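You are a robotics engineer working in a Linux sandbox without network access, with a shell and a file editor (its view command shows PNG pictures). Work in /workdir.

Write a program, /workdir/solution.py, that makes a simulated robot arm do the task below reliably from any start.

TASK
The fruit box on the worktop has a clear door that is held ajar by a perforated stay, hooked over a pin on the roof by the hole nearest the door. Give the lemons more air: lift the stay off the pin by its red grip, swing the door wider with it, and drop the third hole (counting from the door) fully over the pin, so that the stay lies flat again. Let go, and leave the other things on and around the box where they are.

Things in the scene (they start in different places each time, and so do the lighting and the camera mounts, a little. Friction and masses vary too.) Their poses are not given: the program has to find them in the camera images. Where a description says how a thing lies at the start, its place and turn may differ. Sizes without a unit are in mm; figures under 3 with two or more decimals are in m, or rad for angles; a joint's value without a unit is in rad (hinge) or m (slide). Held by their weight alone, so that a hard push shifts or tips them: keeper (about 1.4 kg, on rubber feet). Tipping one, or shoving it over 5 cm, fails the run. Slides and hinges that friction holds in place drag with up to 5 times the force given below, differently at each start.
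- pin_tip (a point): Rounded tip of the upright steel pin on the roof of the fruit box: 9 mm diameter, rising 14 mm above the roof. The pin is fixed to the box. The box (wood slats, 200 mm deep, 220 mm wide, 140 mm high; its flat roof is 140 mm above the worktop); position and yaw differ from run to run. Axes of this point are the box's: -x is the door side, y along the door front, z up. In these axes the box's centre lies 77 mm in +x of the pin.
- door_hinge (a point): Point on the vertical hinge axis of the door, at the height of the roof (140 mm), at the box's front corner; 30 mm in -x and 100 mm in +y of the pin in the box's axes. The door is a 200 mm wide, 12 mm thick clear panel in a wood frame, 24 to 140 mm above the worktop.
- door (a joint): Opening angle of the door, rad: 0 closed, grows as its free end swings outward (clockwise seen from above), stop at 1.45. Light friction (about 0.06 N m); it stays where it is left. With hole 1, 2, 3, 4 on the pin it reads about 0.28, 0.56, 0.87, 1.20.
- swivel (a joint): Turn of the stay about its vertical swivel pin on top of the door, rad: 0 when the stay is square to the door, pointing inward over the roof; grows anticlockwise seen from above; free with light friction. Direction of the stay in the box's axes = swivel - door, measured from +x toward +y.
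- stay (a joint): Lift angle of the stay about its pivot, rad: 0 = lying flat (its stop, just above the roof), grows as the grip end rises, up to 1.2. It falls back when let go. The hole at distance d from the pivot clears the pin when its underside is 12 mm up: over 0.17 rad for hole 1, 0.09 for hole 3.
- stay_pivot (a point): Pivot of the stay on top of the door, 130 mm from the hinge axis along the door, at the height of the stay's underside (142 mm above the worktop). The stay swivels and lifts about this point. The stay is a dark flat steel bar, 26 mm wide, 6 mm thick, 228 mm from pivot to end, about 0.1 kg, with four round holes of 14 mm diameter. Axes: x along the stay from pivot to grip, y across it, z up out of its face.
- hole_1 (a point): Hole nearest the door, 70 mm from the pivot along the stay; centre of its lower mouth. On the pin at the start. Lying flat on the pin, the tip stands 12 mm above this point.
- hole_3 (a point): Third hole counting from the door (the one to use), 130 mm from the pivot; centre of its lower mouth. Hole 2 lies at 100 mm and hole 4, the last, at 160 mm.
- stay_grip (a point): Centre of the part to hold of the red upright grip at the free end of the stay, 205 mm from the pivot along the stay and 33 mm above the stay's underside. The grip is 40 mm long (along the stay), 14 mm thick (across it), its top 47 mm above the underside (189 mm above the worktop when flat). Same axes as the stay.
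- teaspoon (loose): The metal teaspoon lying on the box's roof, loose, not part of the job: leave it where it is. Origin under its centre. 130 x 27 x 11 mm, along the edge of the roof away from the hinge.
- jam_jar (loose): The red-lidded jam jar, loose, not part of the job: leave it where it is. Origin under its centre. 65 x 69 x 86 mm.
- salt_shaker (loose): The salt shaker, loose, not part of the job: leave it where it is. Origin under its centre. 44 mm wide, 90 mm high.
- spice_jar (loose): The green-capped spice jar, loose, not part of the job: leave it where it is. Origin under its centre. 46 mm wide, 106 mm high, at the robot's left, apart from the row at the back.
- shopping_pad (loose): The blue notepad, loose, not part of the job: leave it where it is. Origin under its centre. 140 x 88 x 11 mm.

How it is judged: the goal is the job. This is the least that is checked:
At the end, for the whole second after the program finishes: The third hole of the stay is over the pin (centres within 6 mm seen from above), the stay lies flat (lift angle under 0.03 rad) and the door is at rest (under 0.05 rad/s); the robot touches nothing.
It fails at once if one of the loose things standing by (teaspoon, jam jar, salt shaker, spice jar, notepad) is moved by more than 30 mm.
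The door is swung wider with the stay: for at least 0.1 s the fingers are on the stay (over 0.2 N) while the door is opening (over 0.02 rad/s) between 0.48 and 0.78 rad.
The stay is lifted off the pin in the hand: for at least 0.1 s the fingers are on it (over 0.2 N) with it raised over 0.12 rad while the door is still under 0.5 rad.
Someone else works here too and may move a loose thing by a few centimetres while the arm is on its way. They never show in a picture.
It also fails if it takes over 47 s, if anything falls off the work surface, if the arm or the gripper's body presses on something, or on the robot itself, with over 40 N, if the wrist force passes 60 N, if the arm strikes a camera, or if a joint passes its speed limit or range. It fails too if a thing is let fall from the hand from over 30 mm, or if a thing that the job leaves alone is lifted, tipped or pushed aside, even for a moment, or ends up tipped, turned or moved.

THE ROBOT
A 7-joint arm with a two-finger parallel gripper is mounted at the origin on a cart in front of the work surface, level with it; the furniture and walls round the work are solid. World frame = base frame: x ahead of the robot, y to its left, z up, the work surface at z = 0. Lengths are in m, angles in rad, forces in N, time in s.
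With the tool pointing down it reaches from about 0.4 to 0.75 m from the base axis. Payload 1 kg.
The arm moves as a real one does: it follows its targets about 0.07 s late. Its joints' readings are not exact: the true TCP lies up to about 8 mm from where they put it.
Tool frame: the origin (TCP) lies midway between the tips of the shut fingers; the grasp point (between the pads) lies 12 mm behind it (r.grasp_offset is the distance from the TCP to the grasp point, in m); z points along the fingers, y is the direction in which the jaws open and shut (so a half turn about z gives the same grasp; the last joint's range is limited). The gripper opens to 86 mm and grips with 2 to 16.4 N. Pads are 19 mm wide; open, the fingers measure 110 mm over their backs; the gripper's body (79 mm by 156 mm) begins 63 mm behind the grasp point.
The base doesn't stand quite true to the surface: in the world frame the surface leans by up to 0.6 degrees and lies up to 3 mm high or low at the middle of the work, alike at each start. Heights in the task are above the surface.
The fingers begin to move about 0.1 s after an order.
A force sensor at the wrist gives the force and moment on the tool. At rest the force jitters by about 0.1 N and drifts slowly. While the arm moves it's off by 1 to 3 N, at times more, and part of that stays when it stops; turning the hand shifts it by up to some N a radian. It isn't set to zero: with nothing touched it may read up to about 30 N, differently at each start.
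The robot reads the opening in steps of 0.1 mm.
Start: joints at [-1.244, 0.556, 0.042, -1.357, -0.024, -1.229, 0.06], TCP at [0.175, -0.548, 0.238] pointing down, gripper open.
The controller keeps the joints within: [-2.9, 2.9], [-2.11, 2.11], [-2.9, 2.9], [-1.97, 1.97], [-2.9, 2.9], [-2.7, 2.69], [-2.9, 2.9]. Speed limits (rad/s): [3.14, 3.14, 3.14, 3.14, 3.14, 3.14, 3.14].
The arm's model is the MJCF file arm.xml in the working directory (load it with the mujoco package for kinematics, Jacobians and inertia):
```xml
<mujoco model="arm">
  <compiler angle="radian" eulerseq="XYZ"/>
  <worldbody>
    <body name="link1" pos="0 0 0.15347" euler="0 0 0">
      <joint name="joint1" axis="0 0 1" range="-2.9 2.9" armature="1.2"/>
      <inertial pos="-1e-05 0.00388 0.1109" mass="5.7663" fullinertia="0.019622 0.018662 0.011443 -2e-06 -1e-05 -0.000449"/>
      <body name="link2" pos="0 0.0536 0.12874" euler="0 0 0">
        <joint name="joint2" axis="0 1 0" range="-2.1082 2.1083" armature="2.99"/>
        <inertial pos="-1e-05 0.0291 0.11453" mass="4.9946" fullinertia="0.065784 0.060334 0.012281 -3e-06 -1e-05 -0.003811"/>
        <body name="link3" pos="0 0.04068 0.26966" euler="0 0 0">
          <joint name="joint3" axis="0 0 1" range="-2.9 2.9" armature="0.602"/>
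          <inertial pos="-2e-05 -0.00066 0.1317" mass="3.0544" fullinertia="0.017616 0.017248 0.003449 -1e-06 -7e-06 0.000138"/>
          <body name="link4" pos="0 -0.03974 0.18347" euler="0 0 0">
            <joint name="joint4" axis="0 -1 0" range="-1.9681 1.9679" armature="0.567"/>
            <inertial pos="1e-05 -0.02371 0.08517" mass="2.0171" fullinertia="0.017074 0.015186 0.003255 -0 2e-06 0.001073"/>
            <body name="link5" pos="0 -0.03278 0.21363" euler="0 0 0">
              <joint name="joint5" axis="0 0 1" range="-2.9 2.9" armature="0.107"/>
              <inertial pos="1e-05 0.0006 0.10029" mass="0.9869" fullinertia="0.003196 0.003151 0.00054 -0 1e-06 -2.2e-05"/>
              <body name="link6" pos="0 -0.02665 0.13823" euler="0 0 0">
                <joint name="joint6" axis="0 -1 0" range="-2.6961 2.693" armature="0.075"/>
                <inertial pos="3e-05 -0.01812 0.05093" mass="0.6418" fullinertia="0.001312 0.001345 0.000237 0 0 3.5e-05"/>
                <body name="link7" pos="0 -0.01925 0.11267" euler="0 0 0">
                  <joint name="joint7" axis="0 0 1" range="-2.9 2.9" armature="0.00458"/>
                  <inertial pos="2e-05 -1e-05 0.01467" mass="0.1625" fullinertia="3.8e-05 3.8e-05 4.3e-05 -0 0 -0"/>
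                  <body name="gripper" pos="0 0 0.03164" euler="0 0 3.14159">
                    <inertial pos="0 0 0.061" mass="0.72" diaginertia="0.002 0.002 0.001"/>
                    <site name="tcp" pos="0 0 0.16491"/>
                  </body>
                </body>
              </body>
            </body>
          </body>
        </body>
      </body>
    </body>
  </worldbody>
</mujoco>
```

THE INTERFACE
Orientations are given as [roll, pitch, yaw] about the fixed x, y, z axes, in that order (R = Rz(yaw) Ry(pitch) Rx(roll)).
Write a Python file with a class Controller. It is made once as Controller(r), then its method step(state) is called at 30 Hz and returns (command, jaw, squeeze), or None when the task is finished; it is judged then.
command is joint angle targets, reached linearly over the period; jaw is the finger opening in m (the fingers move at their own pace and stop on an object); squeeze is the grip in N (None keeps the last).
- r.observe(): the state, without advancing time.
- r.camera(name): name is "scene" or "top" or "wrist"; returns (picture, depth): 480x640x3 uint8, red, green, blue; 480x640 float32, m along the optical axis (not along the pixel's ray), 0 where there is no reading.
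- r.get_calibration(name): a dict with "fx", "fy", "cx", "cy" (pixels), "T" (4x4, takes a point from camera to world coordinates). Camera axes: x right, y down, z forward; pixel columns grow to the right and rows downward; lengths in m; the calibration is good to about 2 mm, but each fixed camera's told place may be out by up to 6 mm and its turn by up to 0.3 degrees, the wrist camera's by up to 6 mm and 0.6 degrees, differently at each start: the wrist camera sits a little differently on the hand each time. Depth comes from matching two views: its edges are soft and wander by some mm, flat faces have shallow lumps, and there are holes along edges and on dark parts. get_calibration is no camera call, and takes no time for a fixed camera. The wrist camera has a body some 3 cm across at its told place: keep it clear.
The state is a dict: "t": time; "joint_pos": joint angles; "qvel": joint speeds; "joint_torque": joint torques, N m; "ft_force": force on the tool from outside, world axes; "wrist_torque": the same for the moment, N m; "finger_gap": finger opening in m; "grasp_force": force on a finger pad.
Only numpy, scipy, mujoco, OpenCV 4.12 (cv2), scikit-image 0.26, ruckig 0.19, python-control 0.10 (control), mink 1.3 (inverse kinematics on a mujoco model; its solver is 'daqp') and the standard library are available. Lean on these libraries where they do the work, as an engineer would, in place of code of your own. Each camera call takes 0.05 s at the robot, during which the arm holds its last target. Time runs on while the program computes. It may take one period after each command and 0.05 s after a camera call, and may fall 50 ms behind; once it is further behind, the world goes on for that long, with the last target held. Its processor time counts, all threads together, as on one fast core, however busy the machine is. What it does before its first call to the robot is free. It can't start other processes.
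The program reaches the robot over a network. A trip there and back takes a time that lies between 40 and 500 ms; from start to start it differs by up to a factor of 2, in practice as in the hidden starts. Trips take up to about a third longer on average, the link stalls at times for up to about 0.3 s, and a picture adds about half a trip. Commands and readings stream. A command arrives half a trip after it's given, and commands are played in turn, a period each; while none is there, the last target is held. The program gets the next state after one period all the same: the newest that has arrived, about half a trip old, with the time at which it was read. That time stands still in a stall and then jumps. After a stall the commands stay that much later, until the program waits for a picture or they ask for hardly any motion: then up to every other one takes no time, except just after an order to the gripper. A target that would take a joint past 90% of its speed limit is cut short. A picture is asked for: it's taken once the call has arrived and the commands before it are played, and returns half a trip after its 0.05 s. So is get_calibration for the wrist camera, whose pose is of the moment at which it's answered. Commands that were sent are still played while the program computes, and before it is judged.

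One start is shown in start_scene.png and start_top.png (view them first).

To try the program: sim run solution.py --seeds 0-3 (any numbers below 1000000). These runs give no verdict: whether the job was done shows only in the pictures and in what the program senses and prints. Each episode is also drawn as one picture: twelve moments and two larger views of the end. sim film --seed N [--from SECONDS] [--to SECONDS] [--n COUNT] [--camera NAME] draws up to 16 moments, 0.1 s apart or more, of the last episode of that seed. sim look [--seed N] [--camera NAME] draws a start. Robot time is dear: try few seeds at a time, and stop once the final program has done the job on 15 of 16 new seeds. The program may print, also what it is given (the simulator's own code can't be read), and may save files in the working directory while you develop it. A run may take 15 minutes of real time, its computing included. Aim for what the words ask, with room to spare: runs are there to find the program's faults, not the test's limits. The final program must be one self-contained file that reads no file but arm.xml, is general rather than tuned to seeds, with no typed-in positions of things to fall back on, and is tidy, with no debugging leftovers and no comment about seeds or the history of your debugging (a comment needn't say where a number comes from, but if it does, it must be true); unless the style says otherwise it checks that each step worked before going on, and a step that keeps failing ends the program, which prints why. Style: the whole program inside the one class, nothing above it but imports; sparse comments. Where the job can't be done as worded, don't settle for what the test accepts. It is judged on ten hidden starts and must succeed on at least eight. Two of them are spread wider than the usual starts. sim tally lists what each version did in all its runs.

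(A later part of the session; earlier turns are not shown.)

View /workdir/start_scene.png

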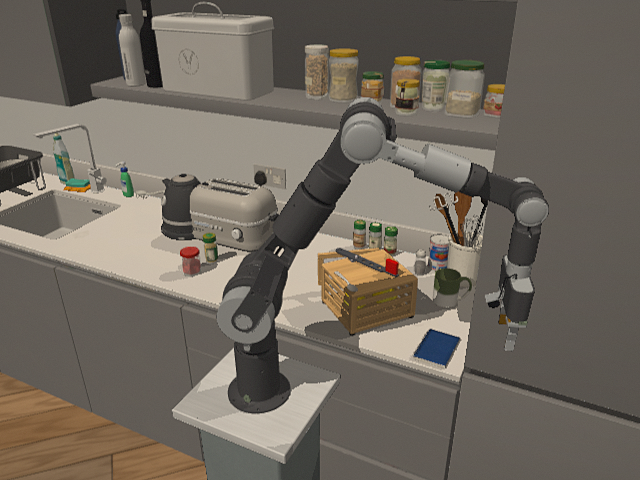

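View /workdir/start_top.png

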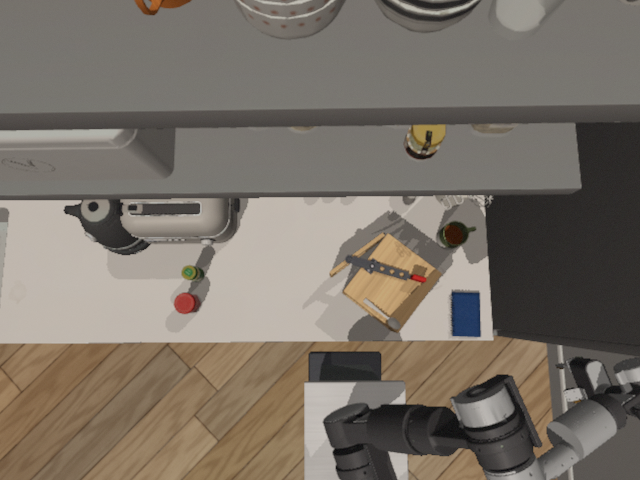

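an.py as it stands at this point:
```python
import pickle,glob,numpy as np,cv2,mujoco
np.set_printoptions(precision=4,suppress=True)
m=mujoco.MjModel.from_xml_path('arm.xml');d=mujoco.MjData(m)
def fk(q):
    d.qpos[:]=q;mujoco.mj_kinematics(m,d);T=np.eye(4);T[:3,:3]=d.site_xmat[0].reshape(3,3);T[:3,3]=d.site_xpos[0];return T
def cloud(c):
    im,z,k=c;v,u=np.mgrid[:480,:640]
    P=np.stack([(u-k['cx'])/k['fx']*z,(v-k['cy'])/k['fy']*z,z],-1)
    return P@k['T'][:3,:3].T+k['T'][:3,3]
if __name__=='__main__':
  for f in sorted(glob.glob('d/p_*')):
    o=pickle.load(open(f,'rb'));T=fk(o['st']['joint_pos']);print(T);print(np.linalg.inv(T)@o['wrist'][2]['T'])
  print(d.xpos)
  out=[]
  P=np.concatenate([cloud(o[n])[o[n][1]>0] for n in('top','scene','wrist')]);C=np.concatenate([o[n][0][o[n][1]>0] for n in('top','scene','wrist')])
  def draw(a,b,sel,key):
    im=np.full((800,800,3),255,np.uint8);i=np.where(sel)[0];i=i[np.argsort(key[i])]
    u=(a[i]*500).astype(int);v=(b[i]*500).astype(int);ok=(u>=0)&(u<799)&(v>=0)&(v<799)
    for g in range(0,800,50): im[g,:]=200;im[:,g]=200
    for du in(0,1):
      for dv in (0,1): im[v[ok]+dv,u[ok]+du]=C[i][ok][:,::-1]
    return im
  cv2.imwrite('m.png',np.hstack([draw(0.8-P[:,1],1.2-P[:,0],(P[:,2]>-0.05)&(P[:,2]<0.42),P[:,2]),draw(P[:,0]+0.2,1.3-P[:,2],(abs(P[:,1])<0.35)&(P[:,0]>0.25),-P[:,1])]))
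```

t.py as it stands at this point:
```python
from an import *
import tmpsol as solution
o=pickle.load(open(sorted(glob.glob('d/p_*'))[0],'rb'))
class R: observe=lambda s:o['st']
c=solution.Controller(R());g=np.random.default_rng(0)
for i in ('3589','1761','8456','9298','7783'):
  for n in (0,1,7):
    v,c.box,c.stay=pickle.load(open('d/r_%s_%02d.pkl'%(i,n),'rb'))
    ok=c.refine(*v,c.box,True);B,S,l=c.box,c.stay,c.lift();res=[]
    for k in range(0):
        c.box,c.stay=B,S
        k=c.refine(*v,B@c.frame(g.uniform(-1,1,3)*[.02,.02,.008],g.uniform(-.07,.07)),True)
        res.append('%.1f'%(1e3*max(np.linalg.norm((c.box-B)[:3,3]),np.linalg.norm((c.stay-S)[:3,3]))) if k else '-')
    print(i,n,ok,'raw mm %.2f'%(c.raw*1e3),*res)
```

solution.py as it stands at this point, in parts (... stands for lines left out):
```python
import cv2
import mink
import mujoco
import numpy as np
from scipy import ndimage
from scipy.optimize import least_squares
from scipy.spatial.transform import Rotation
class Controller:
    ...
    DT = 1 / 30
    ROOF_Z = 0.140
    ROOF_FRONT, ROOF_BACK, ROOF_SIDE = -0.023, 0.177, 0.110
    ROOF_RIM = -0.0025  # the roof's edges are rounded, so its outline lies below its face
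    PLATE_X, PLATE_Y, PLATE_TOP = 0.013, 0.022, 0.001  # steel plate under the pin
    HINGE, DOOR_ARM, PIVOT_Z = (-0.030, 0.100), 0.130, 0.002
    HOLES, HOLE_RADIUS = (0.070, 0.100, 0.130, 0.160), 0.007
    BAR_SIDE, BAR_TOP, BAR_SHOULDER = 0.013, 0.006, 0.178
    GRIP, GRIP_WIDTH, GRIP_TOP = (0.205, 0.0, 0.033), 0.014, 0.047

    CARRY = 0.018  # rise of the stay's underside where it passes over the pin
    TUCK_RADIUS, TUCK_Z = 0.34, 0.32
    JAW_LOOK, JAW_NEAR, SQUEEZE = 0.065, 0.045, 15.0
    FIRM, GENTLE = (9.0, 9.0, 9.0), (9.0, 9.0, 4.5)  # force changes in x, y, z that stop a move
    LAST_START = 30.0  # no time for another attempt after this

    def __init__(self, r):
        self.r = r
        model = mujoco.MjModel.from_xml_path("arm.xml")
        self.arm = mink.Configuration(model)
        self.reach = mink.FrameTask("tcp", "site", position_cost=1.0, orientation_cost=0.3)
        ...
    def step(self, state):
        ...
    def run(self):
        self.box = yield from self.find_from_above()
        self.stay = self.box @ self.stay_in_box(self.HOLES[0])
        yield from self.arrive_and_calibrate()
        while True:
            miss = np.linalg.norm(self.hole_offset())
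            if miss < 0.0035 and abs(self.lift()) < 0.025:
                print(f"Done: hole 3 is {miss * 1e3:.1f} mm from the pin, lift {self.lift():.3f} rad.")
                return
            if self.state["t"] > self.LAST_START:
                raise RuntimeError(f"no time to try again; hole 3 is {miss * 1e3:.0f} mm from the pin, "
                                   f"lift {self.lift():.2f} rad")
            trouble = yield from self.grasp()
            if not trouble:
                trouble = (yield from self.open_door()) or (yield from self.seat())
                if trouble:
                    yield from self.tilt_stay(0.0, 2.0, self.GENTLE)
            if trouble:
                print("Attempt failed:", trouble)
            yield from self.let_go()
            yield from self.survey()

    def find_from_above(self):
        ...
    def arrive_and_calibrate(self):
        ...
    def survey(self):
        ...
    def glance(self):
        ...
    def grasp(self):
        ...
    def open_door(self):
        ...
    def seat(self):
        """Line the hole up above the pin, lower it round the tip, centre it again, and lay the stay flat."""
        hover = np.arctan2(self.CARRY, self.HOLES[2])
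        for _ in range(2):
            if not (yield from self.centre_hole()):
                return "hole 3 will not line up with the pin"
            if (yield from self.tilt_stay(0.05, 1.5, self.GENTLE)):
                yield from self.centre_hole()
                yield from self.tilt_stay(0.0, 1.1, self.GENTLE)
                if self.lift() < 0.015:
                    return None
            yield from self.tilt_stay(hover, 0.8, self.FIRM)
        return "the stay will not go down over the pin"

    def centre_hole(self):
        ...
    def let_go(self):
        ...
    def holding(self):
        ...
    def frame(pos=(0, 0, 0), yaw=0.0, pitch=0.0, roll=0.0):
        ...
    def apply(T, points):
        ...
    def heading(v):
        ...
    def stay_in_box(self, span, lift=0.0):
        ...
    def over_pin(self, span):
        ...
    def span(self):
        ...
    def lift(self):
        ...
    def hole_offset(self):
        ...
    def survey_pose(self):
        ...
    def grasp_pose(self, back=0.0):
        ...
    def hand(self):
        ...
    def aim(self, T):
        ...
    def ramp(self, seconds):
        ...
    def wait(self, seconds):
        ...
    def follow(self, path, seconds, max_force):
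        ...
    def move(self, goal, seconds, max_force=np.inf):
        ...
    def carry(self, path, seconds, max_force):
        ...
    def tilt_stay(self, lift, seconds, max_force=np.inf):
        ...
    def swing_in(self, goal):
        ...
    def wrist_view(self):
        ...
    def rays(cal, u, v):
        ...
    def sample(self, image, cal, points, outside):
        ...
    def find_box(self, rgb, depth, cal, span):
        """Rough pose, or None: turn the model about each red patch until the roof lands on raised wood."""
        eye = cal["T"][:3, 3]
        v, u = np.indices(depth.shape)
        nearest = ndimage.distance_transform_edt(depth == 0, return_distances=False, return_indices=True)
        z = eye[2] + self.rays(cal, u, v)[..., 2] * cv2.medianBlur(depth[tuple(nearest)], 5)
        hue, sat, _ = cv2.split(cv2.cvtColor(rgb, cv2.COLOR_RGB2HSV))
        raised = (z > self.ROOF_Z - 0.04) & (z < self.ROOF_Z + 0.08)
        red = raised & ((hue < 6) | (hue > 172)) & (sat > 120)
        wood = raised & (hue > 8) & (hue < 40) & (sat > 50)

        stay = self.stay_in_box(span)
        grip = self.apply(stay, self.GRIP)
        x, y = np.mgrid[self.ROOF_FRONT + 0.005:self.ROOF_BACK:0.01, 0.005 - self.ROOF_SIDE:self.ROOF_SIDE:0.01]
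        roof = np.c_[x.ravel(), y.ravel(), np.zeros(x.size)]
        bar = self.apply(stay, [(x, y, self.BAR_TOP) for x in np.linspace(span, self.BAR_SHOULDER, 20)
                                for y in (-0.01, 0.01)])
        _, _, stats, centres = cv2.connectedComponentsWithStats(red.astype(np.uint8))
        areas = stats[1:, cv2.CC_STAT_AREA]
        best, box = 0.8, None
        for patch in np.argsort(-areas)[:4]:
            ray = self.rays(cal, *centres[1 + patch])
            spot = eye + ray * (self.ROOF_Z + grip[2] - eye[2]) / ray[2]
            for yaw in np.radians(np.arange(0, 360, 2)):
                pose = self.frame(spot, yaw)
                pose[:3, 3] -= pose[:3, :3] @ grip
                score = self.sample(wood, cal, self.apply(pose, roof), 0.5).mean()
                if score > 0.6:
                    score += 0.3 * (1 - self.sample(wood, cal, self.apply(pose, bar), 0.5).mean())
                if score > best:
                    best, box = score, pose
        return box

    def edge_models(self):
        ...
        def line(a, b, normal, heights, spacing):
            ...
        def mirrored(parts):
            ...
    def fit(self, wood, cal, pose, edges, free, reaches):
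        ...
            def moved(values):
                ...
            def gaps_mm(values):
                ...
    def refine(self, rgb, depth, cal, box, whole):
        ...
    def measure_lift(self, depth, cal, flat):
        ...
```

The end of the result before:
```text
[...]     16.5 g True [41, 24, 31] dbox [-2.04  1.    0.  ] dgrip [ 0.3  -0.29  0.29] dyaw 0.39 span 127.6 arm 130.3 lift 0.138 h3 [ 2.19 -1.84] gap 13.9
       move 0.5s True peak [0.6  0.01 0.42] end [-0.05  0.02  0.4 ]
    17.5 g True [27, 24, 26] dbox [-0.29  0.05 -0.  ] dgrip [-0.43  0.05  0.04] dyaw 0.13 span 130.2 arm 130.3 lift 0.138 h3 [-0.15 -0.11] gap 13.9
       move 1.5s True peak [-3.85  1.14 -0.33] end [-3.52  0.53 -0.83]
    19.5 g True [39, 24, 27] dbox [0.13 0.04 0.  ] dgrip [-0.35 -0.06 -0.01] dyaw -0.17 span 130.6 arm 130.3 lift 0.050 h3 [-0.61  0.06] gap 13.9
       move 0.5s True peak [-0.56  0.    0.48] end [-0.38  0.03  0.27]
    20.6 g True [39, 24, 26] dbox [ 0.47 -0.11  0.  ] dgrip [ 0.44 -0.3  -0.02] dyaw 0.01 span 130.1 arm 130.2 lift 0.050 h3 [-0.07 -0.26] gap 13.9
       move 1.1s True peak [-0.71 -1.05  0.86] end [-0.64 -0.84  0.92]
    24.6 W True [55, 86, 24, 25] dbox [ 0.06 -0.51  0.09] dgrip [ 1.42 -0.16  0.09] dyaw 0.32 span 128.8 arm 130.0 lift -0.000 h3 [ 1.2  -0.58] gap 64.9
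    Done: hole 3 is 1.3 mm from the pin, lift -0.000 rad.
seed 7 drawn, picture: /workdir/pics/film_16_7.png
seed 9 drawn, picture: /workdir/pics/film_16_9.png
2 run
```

```bash
cd /workdir; cat dbg.py > inj.py; cat >> inj.py <<'E'
_B2=Controller
class Controller(_B2):
    k=0
    def seat(s):
        s.k+=1
        if s.k>1: return (yield from super().seat())
        yield from s.centre_hole()
        goal=s.box@s.stay_in_box(0.121,s.lift())
        yield from s.carry(lambda x:goal,0.7,s.FIRM)
        return 'injected'
E
sim run inj.py --seeds 24
python3 - <<'E'
import cv2,numpy as np
for i in [*range(1,7),*range(8,38)]:
    im=cv2.imread(f'/workdir/pics/look_{i}.png')[215:325,260:450];h,s,v=cv2.split(cv2.cvtColor(im,cv2.COLOR_BGR2HSV))
    red=((h<6)|(h>172))&(s>120);n,l,st,c=cv2.connectedComponentsWithStats(red.astype('u1'));k=1+st[1:,4].argmax();x,y=c[k].astype(int)
    p=(slice(y+15,y+28),slice(x-22,x-8));print((i,int(st[k,4]),int(np.median(h[p])),int(np.median(s[p]))),end=' ')
E
```

```text
seed 24: ran (40.01 s)
  peaks (forces smoothed over 0.04 s; joint_speed as a share of its limit): {'wrist_N': 20.39, 'joint_speed': 0.46}
  printed:
    id 1886
    5.0 W True [59, 78, 20, 40] dbox [5.95 2.89 0.58] dgrip [ 6.3  -0.36  1.35] dyaw -0.43 span 70.1 arm 130.2 lift -0.000 h3 [55.93 21.5 ] gap 64.9
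    6.5 W True [55, 77, 21, 40] dbox [ 4.18 -2.48 -0.4 ] dgrip [ 2.99 -4.1   0.13] dyaw -0.19 span 70.0 arm 129.8 lift 0.000 h3 [56.07 21.46] gap 64.9
       camfix [6.   3.58 1.2 ] box [502.02  56.43 140.21] -99
    8.3 g True [40, 0, 40] dbox [ 0.51 -0.12  0.  ] dgrip [ 0.4  -0.09 -0.  ] dyaw 0.02 span 70.0 arm 129.8 lift 0.000 h3 [55.94 21.69] gap 45.0
       move 1.4s True peak [-0.31  0.59 -0.14] end [-0.07  0.06 -0.03]
    10.8 g True [25, 0, 36] dbox [0.35 0.75 0.  ] dgrip [ 0.14  0.6  -0.  ] dyaw 0.05 span 70.5 arm 130.3 lift 0.000 h3 [55.5  21.56] gap 13.9
       move 1.6s True peak [ 0.84  1.   -2.52] end [ 0.44  0.68 -2.08]
    13.0 g True [32, 0, 36] dbox [ 1.48 -0.    0.  ] dgrip [ 1.09 -0.47 -0.34] dyaw -0.19 span 70.7 arm 129.9 lift 0.250 h3 [55.16 21.78] gap 13.9
       move 3.2s True peak [ 3.7  -1.44  0.44] end [ 2.34 -2.26  0.94]
    16.8 g True [35, 24, 26] dbox [-2.38  0.32 -0.  ] dgrip [-1.41 -0.1   0.33] dyaw 0.28 span 129.1 arm 130.3 lift 0.138 h3 [ 0.89 -0.63] gap 13.9
       move 0.5s True peak [ 0.31 -0.01 -0.38] end [-0.45 -0.19  0.02]
    17.9 g True [35, 24, 25] dbox [ 0.2  -0.06  0.  ] dgrip [-0.3   0.3  -0.03] dyaw 0.07 span 130.5 arm 130.3 lift 0.138 h3 [-0.47  0.3 ] gap 13.9
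       move 0.7s True peak [-4.85  2.27 -0.54] end [-3.57  1.47 -0.31]
       move 2.0s False peak [-1.79 -3.83  9.88] end [-1.79 -3.83  9.88]
    Attempt failed: injected
    22.7 W True [54, 84, 24, 29] dbox [-1.32 -1.02 -0.13] dgrip [-1.98  1.09  6.08] dyaw 0.84 span 120.8 arm 130.0 lift 0.096 h3 [9.3  0.54] gap 64.9
       camfix [6.   3.58 1.2 ] box [502.07  57.59 140.06] -98
    24.5 g True [85, 24, 32] dbox [1.04 0.58 0.  ] dgrip [ 0.9   0.41 -0.1 ] dyaw -0.17 span 120.9 arm 130.0 lift 0.096 h3 [9.19 0.56] gap 45.0
       move 1.4s True peak [0.84 0.28 0.35] end [ 0.31  0.07 -0.16]
    27.0 g True [74, 24, 31] dbox [0.13 0.41 0.  ] dgrip [ 0.11  0.54 -0.01] dyaw 0.07 span 120.9 arm 130.0 lift 0.096 h3 [9.19 0.59] gap 13.9
       move 1.6s True peak [-2.46 -0.33 -0.03] end [ 0.66  0.71 -0.28]
    29.1 g True [75, 24, 33] dbox [ 0.19 -0.03 -0.  ] dgrip [ 0.2  -0.42 -0.03] dyaw -0.15 span 120.9 arm 130.0 lift 0.148 h3 [9.2 0.4] gap 13.9
       move 1.2s True peak [ 1.75 -1.64 -0.32] end [ 1.73 -1.12  0.31]
    31.0 g True [31, 24, 21] dbox [-0.54  0.05 -0.  ] dgrip [0.13 0.42 0.07] dyaw 0.27 span 129.3 arm 129.8 lift 0.138 h3 [0.67 0.01] gap 13.9
       move 0.5s True peak [ 0.05 -0.08 -0.23] end [ 0.01 -0.17 -0.05]
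    32.1 g True [25, 24, 22] dbox [-0.79  0.07 -0.  ] dgrip [-0.4  -0.38  0.11] dyaw 0.03 span 129.6 arm 129.7 lift 0.138 h3 [ 0.33 -0.42] gap 13.9
       move 1.5s True peak [-0.57  0.52 -0.59] end [-0.75  0.04  0.32]
    34.2 g True [48, 24, 23] dbox [-0.13  0.11 -0.  ] dgrip [-0.5   0.38  0.01] dyaw -0.14 span 130.0 arm 129.4 lift 0.050 h3 [0.03 0.08] gap 13.9
       move 1.1s True peak [-0.91  0.31  0.59] end [-0.13  0.57  0.42]
    38.3 W True [58, 89, 24, 22] dbox [ 0.75 -0.98  0.06] dgrip [ 0.52 -1.16  0.09] dyaw -0.10 span 130.3 arm 129.9 lift 0.000 h3 [-0.31 -0.03] gap 64.9
    Done: hole 3 is 0.3 mm from the pin, lift 0.000 rad.
seed 24 drawn, picture: /workdir/pics/film_17_24.png
1 run
(1, 65, 17, 113) (2, 63, 17, 103) (3, 64, 16, 95) (4, 65, 25, 77) (5, 66, 26, 78) (6, 58, 19, 82) (8, 65, 22, 92) (9, 62, 28, 73) (10, 67, 17, 103) (11, 56, 16, 103) (12, 64, 16, 104) (13, 59, 17, 95) (14, 65, 17, 99) (15, 67, 17, 105) (16, 65, 23, 72) (17, 62, 22, 90) (18, 59, 17, 108) (19, 69, 18, 106) (20, 72, 16, 106) (21, 62, 15, 89) (22, 54, 16, 94) (23, 56, 29, 66) (24, 69, 18, 114) (25, 61, 30, 60) (26, 61, 16, 96) (27, 65, 18, 95) (28, 58, 17, 104) (29, 69, 18, 92) (30, 67, 16, 109) (31, 64, 17, 106) (32, 57, 24, 85) (33, 66, 23, 77) (34, 64, 18, 92) (35, 54, 23, 81) (36, 58, 15, 52) (37, 60, 20, 88)
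```

```bash
cd /workdir; python3 - <<'E'
s=open('solution.py').read()
def rep(a,b):
    global s
    assert a in s,a
    s=s.replace(a,b)
rep("(hue < 40) & (sat > 50)","(hue < 48) & (sat > 38)")
rep("LAST_START = 30.0","LAST_START = 29.0")
rep("lift {self.lift():.3f} rad.","lift {abs(self.lift()):.3f} rad.")
rep("""            if (yield from self.tilt_stay(0.05, 1.5, self.GENTLE)):
                yield from self.centre_hole()
""","""            if (yield from self.tilt_stay(0.05, 1.5, self.GENTLE)) and (yield from self.centre_hole()):
""")
open('solution.py','w').write(s)
E
sed -n 1,200p solution.py; sim run solution.py --seeds 1000-1007
```

```text
import cv2
import mink
import mujoco
import numpy as np
from scipy import ndimage
from scipy.optimize import least_squares
from scipy.spatial.transform import Rotation


class Controller:
    """Rehooks the fruit box's stay from its first hole to its third.

    Poses are 4x4 matrices. The box's origin is the foot of the pin, the stay's is its pivot.
    The job is a generator that yields once per control period.
    """

    DT = 1 / 30
    ROOF_Z = 0.140
    ROOF_FRONT, ROOF_BACK, ROOF_SIDE = -0.023, 0.177, 0.110
    ROOF_RIM = -0.0025  # the roof's edges are rounded, so its outline lies below its face
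    PLATE_X, PLATE_Y, PLATE_TOP = 0.013, 0.022, 0.001  # steel plate under the pin
    HINGE, DOOR_ARM, PIVOT_Z = (-0.030, 0.100), 0.130, 0.002
    HOLES, HOLE_RADIUS = (0.070, 0.100, 0.130, 0.160), 0.007
    BAR_SIDE, BAR_TOP, BAR_SHOULDER = 0.013, 0.006, 0.178
    GRIP, GRIP_WIDTH, GRIP_TOP = (0.205, 0.0, 0.033), 0.014, 0.047

    CARRY = 0.018  # rise of the stay's underside where it passes over the pin
    TUCK_RADIUS, TUCK_Z = 0.34, 0.32
    JAW_LOOK, JAW_NEAR, SQUEEZE = 0.065, 0.045, 15.0
    FIRM, GENTLE = (9.0, 9.0, 9.0), (9.0, 9.0, 4.5)  # force changes in x, y, z that stop a move
    LAST_START = 29.0  # no time for another attempt after this

    def __init__(self, r):
        self.r = r
        model = mujoco.MjModel.from_xml_path("arm.xml")
        self.arm = mink.Configuration(model)
        self.reach = mink.FrameTask("tcp", "site", position_cost=1.0, orientation_cost=0.3)
        self.elbow = mink.PostureTask(model, cost=[0, 0, 0.01, 0, 0, 0, 0], gain=0.02)
        self.elbow.set_target(np.zeros(7))
        self.limits = [mink.ConfigurationLimit(model, gain=0.1, min_distance_from_limits=0.02),
                       mink.VelocityLimit(model, {f"joint{i}": 2.4 for i in range(1, 8)})]
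        self.roof_edges, self.plate_edges, self.bar_edges = self.edge_models()
        self.box = self.stay = None
        self.camera_fix = np.eye(4)
        self.jaw = self.JAW_LOOK
        self.state = r.observe()
        self.arm.update(self.state["joint_pos"])
        self.job = self.run()

    def step(self, state):
        self.state = state
        try:
            next(self.job)
        except StopIteration:
            return None
        except RuntimeError as why:
            print("Stopped:", why)
            return None
        return self.arm.q, self.jaw, self.SQUEEZE

    # The job

    def run(self):
        self.box = yield from self.find_from_above()
        self.stay = self.box @ self.stay_in_box(self.HOLES[0])
        yield from self.arrive_and_calibrate()
        while True:
            miss = np.linalg.norm(self.hole_offset())
            if miss < 0.0035 and abs(self.lift()) < 0.025:
                print(f"Done: hole 3 is {miss * 1e3:.1f} mm from the pin, lift {abs(self.lift()):.3f} rad.")
                return
            if self.state["t"] > self.LAST_START:
                raise RuntimeError(f"no time to try again; hole 3 is {miss * 1e3:.0f} mm from the pin, "
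                                   f"lift {self.lift():.2f} rad")
            trouble = yield from self.grasp()
            if not trouble:
                trouble = (yield from self.open_door()) or (yield from self.seat())
                if trouble:
                    yield from self.tilt_stay(0.0, 2.0, self.GENTLE)
            if trouble:
                print("Attempt failed:", trouble)
            yield from self.let_go()
            yield from self.survey()

    def find_from_above(self):
        for name in ("top", "top", "scene"):
            box = self.find_box(*self.r.camera(name), self.r.get_calibration(name), self.HOLES[0])
            if box is not None:
                return box
            yield from self.wait(0.2)
        raise RuntimeError("the fixed cameras do not show the box")

    def arrive_and_calibrate(self):
        """Two views, a turn of the last joint apart, tell where the camera really sits on the hand."""
        twist = 0.7
        aside = self.frame(yaw=twist)
        yield from self.swing_in(self.survey_pose() @ aside)
        for _ in range(3):
            yield from self.move(self.survey_pose() @ aside, 1.3)
            yield from self.survey()
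            first, pin, q = self.hand(), self.box[:3, 3], self.arm.q
            for s in self.ramp(0.9):
                self.arm.update(np.r_[q[:6], max(q[6] - s * twist, -2.87)])
                yield
            camera = yield from self.survey()
            turned = first[:3, :2] - self.hand()[:3, :2]
            error = np.linalg.lstsq(turned, self.box[:3, 3] - pin, rcond=None)[0]
            if np.linalg.norm(error) < 0.013:
                shift = self.frame(self.hand()[:3, :2] @ error)
                self.camera_fix = np.linalg.inv(camera) @ shift @ camera
                self.box, self.stay = shift @ self.box, shift @ self.stay
                return
        raise RuntimeError("the wrist camera's views of the box keep disagreeing")

    def survey(self):
        """Fix box and stay from above the roof, and return the camera's pose."""
        for _ in range(3):
            yield from self.wait(0.35)
            rgb, depth, cal = self.wrist_view()
            if self.refine(rgb, depth, cal, self.box, whole=True):
                return cal["T"]
            box = self.find_box(rgb, depth, cal, self.span())
            if box is not None and self.refine(rgb, depth, cal, box, whole=True):
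                return cal["T"]
        raise RuntimeError("the wrist camera cannot make out the box and its stay")

    def glance(self):
        """Update box and stay from close by; False if they are not where they should be."""
        for _ in range(2):
            yield from self.wait(0.3)
            if self.refine(*self.wrist_view(), self.box, whole=False):
                return True
        return False

    def grasp(self):
        self.jaw = self.JAW_NEAR
        yield from self.move(self.grasp_pose(0.042), 1.2)
        if not (yield from self.glance()):
            return "the stay is no longer where it was seen"
        if not (yield from self.move(self.grasp_pose(), 1.4, self.FIRM)):
            return "the fingers met something on the way down"
        self.jaw = 0.0
        for _ in range(60):
            yield
            if self.holding():
                break
        if not (yield from self.glance()) or not self.holding():
            return "the grip is not between the fingers"

    def open_door(self):
        first, last = self.span(), self.HOLES[2]
        if not (yield from self.tilt_stay(np.arctan2(self.CARRY, first), 1.6, self.FIRM)):
            return "the stay jams on the pin"
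        if not (yield from self.glance()) or not self.holding():
            return "the stay did not come up with the hand"
        seconds = 0.8 + 40 * abs(last - first)
        if not (yield from self.carry(lambda s: self.over_pin(first + s * (last - first)), seconds, self.FIRM)):
            return "the door is blocked"

    def seat(self):
        """Line the hole up above the pin, lower it round the tip, centre it again, and lay the stay flat."""
        hover = np.arctan2(self.CARRY, self.HOLES[2])
        for _ in range(2):
            if not (yield from self.centre_hole()):
                return "hole 3 will not line up with the pin"
            if (yield from self.tilt_stay(0.05, 1.5, self.GENTLE)) and (yield from self.centre_hole()):
                yield from self.tilt_stay(0.0, 1.1, self.GENTLE)
                if self.lift() < 0.015:
                    return None
            yield from self.tilt_stay(hover, 0.8, self.FIRM)
        return "the stay will not go down over the pin"

    def centre_hole(self):
        for tolerance in (0.0006, 0.0009, 0.0012, 0.002):
            if not (yield from self.glance()) or not self.holding():
                return False
            if np.linalg.norm(self.hole_offset()) < tolerance:
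                return True
            goal = self.box @ self.stay_in_box(self.HOLES[2], self.lift())
            yield from self.carry(lambda s: goal, 0.5, self.FIRM)
        return False

    def let_go(self):
        yield from self.wait(0.2)
        self.jaw = self.JAW_NEAR
        for _ in range(60):
            yield
            if self.state["finger_gap"] > self.JAW_NEAR - 0.008:
                break
        else:
            raise RuntimeError("the fingers do not open")
        yield from self.move(self.hand() @ self.frame((0, 0, -0.042)), 0.8)
        self.jaw = self.JAW_LOOK
        yield from self.move(self.survey_pose(), 1.0)

    def holding(self):
        return abs(self.state["finger_gap"] - self.GRIP_WIDTH) < 0.004 and self.state["grasp_force"] > 4.0

    # Geometry

seed 1000: ran (26.82 s, 0.05 s of it while the program computed)
  peaks (forces smoothed over 0.04 s; joint_speed as a share of its limit): {'wrist_N': 3.37, 'joint_speed': 0.46}
  printed:
    Done: hole 3 is 1.1 mm from the pin, lift 0.000 rad.
seed 1001: ran (29.03 s)
  peaks (forces smoothed over 0.04 s; joint_speed as a share of its limit): {'wrist_N': 4.07, 'joint_speed': 0.46}
  printed:
    Done: hole 3 is 1.6 mm from the pin, lift 0.000 rad.
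seed 1002: ran (28.37 s)
  peaks (forces smoothed over 0.04 s; joint_speed as a share of its limit): {'wrist_N': 4.7, 'joint_speed': 0.46}
  printed:
    Done: hole 3 is 2.2 mm from the pin, lift 0.000 rad.
seed 1003: ran (26.28 s)
  peaks (forces smoothed over 0.04 s; joint_speed as a share of its limit): {'wrist_N': 3.67, 'joint_speed': 0.46}
  printed:
    Done: hole 3 is 2.7 mm from the pin, lift 0.000 rad.
seed 1004: ran (25.27 s)
  peaks (forces smoothed over 0.04 s; joint_speed as a share of its limit): {'wrist_N': 2.3, 'joint_speed': 0.46}
  printed:
    Done: hole 3 is 0.2 mm from the pin, lift 0.000 rad.
seed 1005: ran (26.12 s)
  peaks (forces smoothed over 0.04 s; joint_speed as a share of its limit): {'wrist_N': 4.63, 'joint_speed': 0.46}
  printed:
    Done: hole 3 is 1.5 mm from the pin, lift 0.000 rad.
seed 1006: ran (27.21 s, 0.05 s of it while the program computed)
  peaks (forces smoothed over 0.04 s; joint_speed as a share of its limit): {'wrist_N': 2.84, 'joint_speed': 0.46}
  printed:
    Done: hole 3 is 0.5 mm from the pin, lift 0.000 rad.
seed 1007: ran (25.78 s, 0.05 s of it while the program computed)
  peaks (forces smoothed over 0.04 s; joint_speed as a share of its limit): {'wrist_N': 3.53, 'joint_speed': 0.46}
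  printed:
    Done: hole 3 is 0.8 mm from the pin, lift 0.000 rad.
seed 1000 drawn, picture: /workdir/pics/film_25_1000.png
seed 1001 drawn, picture: /workdir/pics/film_25_1001.png
seed 1002 drawn, picture: /workdir/pics/film_25_1002.png
seed 1003 drawn, picture: /workdir/pics/film_25_1003.png
seed 1004 drawn, picture: /workdir/pics/film_25_1004.png
seed 1005 drawn, picture: /workdir/pics/film_25_1005.png
seed 1006 drawn, picture: /workdir/pics/film_25_1006.png
seed 1007 drawn, picture: /workdir/pics/film_25_1007.png
8 run
```

```bash
cd /workdir; cat > mont.py <<'E'
import cv2,sys,numpy as np
c=[cv2.resize(cv2.imread(f)[675:],None,fx=.8,fy=.8,interpolation=cv2.INTER_AREA) for f in sys.argv[1:]]
cv2.imwrite('m.png',np.vstack([np.hstack(c[i:i+2]) for i in range(0,len(c),2)]))
E
python3 mont.py pics/film_25_100*.png; sim film --seed 1003 --from 20.5 --to 24.5 --n 12 --camera wrist; cp $(ls -t pics/*.png | head -1) m2.png
```

View /workdir/m.png

View /workdir/m2.png

```text
picture: /workdir/pics/part_0_1003.png
```

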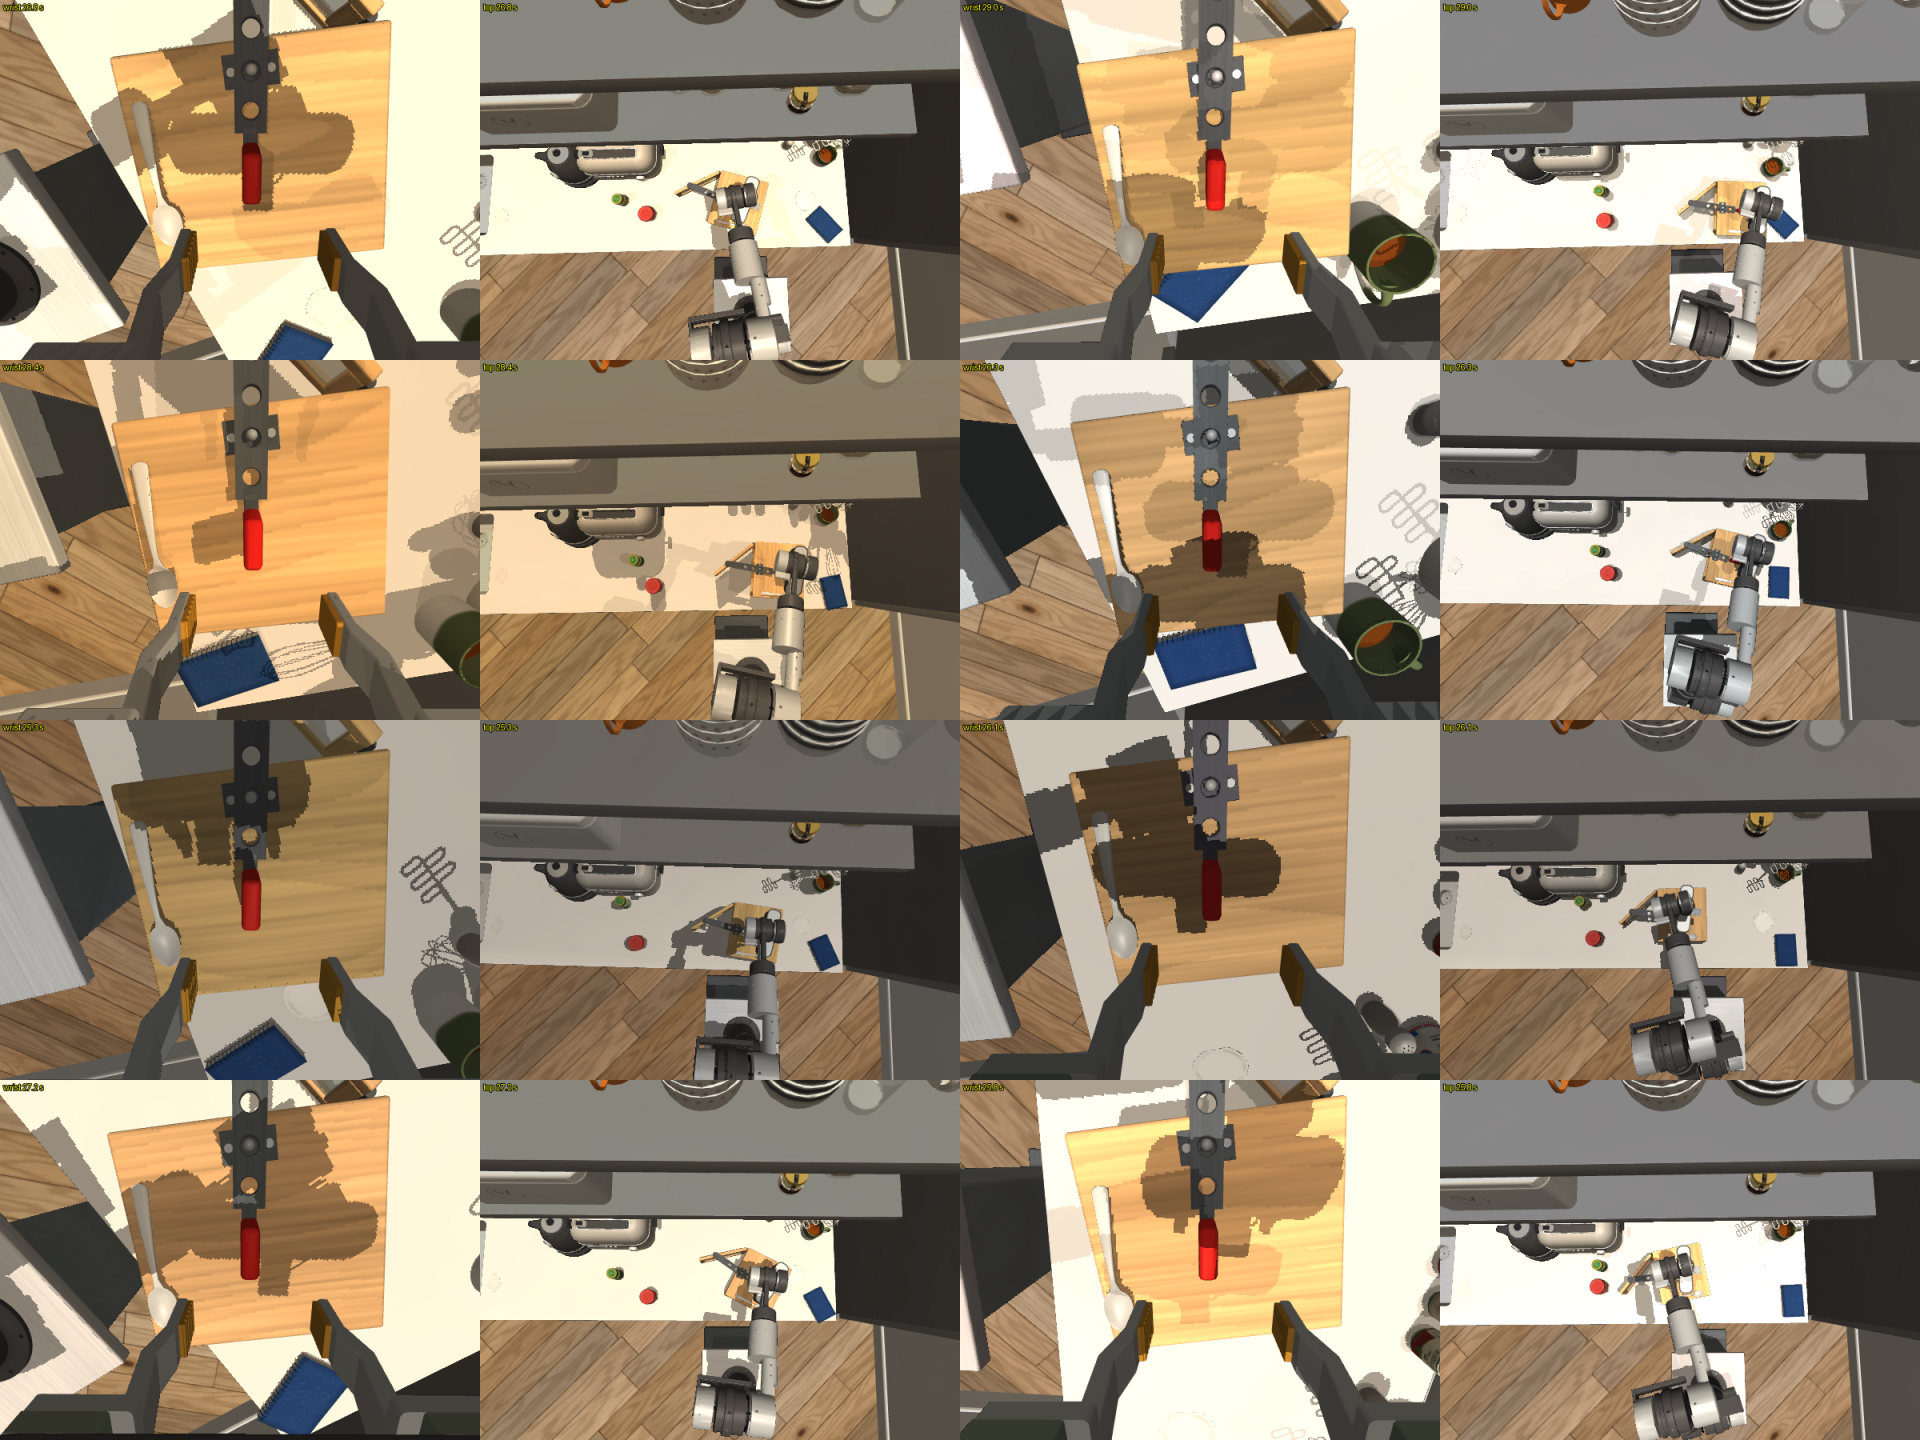

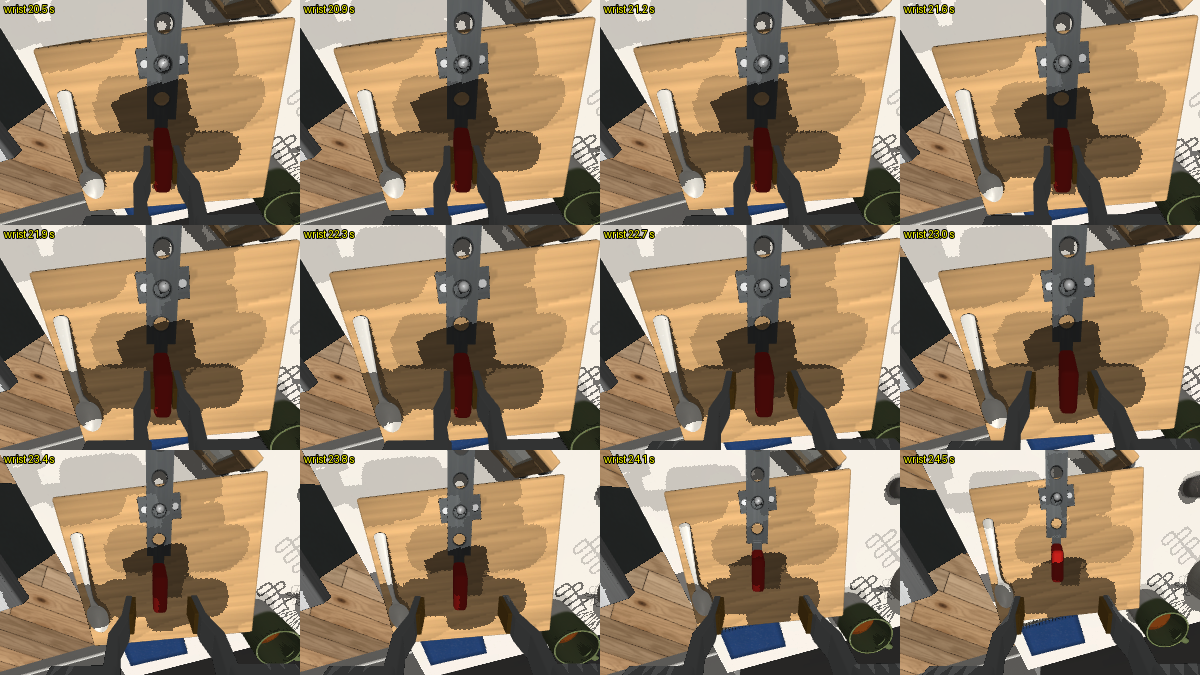

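```bash
cd /workdir; sim run solution.py --seeds 1008-1015 | tee log.txt | grep -v -e drawn -e printed; python3 mont.py $(grep drawn log.txt | awk '{print $NF}'); sim tally
```

View /workdir/m.png

```text
seed 1008: ran (24.51 s, 0.1 s of it while the program computed)
  peaks (forces smoothed over 0.04 s; joint_speed as a share of its limit): {'wrist_N': 3.96, 'joint_speed': 0.46}
    Attempt failed: hole 3 will not line up with the pin
    Done: hole 3 is 1.8 mm from the pin, lift 0.000 rad.
seed 1009: ran (25.49 s, 0.1 s of it while the program computed)
  peaks (forces smoothed over 0.04 s; joint_speed as a share of its limit): {'wrist_N': 3.28, 'joint_speed': 0.46}
    Done: hole 3 is 1.0 mm from the pin, lift 0.000 rad.
seed 1010: ran (26.76 s, 0.05 s of it while the program computed)
  peaks (forces smoothed over 0.04 s; joint_speed as a share of its limit): {'wrist_N': 5.21, 'joint_speed': 0.46}
    Attempt failed: hole 3 will not line up with the pin
    Done: hole 3 is 2.4 mm from the pin, lift 0.000 rad.
seed 1011: ran (25.71 s, 0.1 s of it while the program computed)
  peaks (forces smoothed over 0.04 s; joint_speed as a share of its limit): {'wrist_N': 3.08, 'joint_speed': 0.46}
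    Done: hole 3 is 0.8 mm from the pin, lift 0.000 rad.
seed 1012: ran (26.75 s)
  peaks (forces smoothed over 0.04 s; joint_speed as a share of its limit): {'wrist_N': 2.84, 'joint_speed': 0.46}
    Done: hole 3 is 1.7 mm from the pin, lift 0.000 rad.
seed 1013: ran (25.81 s, 0.05 s of it while the program computed)
  peaks (forces smoothed over 0.04 s; joint_speed as a share of its limit): {'wrist_N': 5.97, 'joint_speed': 0.44}
    Done: hole 3 is 0.2 mm from the pin, lift 0.000 rad.
seed 1014: ran (28.16 s)
  peaks (forces smoothed over 0.04 s; joint_speed as a share of its limit): {'wrist_N': 5.74, 'joint_speed': 0.46}
    Done: hole 3 is 1.9 mm from the pin, lift 0.000 rad.
seed 1015: ran (24.42 s)
  peaks (forces smoothed over 0.04 s; joint_speed as a share of its limit): {'wrist_N': 5.5, 'joint_speed': 0.46}
    Done: hole 3 is 1.4 mm from the pin, lift 0.000 rad.
8 run
version 1, probe.py: 2 runs, on seeds 0-1; peak wrist force 0 N, highest fall 0 mm, largest shift of a thing to be left alone 0 mm
version 2, probe.py: 3 runs, on seeds 20,23,35; peak wrist force 5 N, highest fall 0 mm, largest shift of a thing to be left alone 0 mm
version 3, dbg.py: 2 runs, on seeds 0,20; peak wrist force 5 N, highest fall 0 mm, largest shift of a thing to be left alone 0 mm
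version 4, dbg.py: 4 runs, on seeds 0,9,23,35; peak wrist force 6 N, highest fall 0 mm, largest shift of a thing to be left alone 0 mm
version 5, dbg.py: 3 runs, on seeds 7,9,29; peak wrist force 4 N, highest fall 0 mm, largest shift of a thing to be left alone 0 mm
version 6, dbg.py: 2 runs, on seeds 7,9; peak wrist force 4 N, highest fall 0 mm, largest shift of a thing to be left alone 0 mm
version 7, inj.py: 1 runs, on seeds 24; peak wrist force 20 N, highest fall 0 mm, largest shift of a thing to be left alone 0 mm
version 8, solution.py as it stands: 16 runs, on seeds 1000-1015; peak wrist force 6 N, highest fall 0 mm, largest shift of a thing to be left alone 0 mm
```

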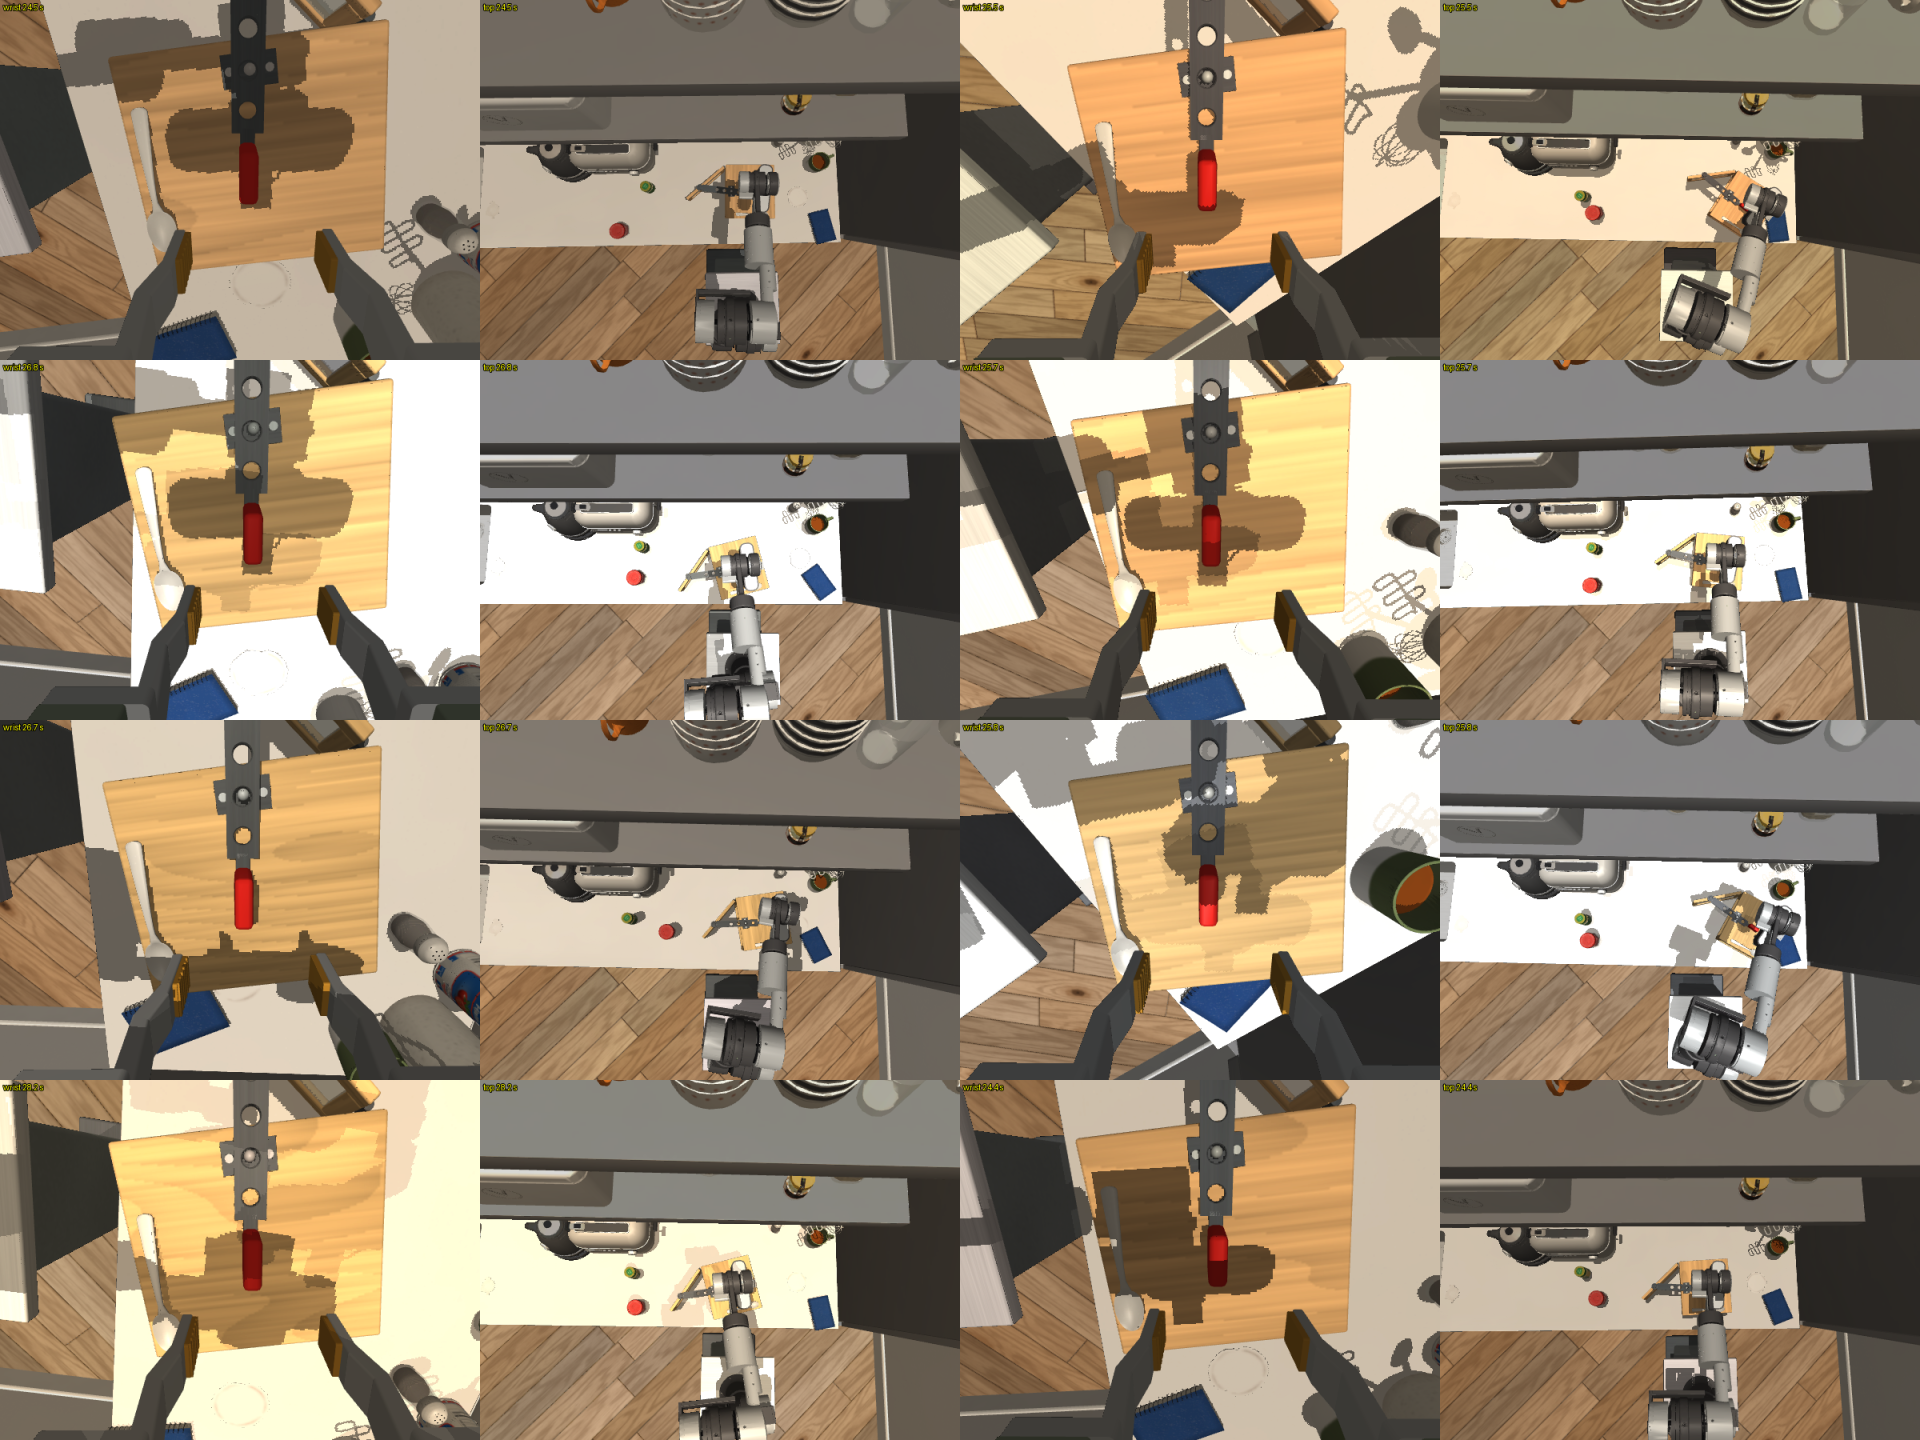

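```bash
cd /workdir; cat > t.py <<'E'
from an import *
import solution
o=pickle.load(open(sorted(glob.glob('d/p_*'))[0],'rb'))
class R: observe=lambda s:o['st']
c=solution.Controller(R())
for i in ('3312','2307','1886'):
    v,B,S=pickle.load(open('d/r_%s_05.pkl'%i,'rb'))
    for ax in range(3):
        res=[]
        for e in range(-6,7):
            D=c.frame(B[:3,ax]*e*1e-3);c.box,c.stay=D@B,S
            res.append('%+d:%s'%(e,'ok' if c.refine(*v,c.box,False) else '--'))
        print(i,'xyz'[ax],*res)
E
python3 t.py; mkdir -p dev; mv an*.py base.py probe.py dry.py dbg.py inj.py t.py tmpsol.py wrap.txt mont.py m.png m2.png log.txt d dev/; rm -rf __pycache__; ls; sim tally | tail -1
```

```text
3312 x -6:ok -5:ok -4:ok -3:ok -2:ok -1:ok +0:ok +1:ok +2:ok +3:ok +4:ok +5:ok +6:ok
3312 y -6:ok -5:ok -4:ok -3:ok -2:ok -1:ok +0:ok +1:ok +2:ok +3:ok +4:ok +5:ok +6:ok
3312 z -6:ok -5:ok -4:ok -3:ok -2:ok -1:ok +0:ok +1:ok +2:ok +3:ok +4:ok +5:ok +6:--
2307 x -6:ok -5:ok -4:ok -3:ok -2:ok -1:ok +0:ok +1:ok +2:ok +3:ok +4:ok +5:ok +6:ok
2307 y -6:-- -5:ok -4:ok -3:ok -2:ok -1:ok +0:ok +1:ok +2:ok +3:ok +4:ok +5:ok +6:ok
2307 z -6:ok -5:ok -4:ok -3:ok -2:ok -1:ok +0:ok +1:ok +2:ok +3:ok +4:ok +5:ok +6:ok
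1886 x -6:ok -5:ok -4:ok -3:ok -2:ok -1:ok +0:ok +1:ok +2:ok +3:ok +4:ok +5:ok +6:--
1886 y -6:ok -5:ok -4:ok -3:ok -2:ok -1:ok +0:ok +1:ok +2:ok +3:ok +4:ok +5:ok +6:ok
1886 z -6:ok -5:ok -4:ok -3:ok -2:-- -1:ok +0:ok +1:ok +2:ok +3:ok +4:ok +5:ok +6:ok
arm.xml
dev
pics
solution.py
start_scene.png
start_top.png
version 8, solution.py as it stands: 16 runs, on seeds 1000-1015; peak wrist force 6 N, highest fall 0 mm, largest shift of a thing to be left alone 0 mm
```

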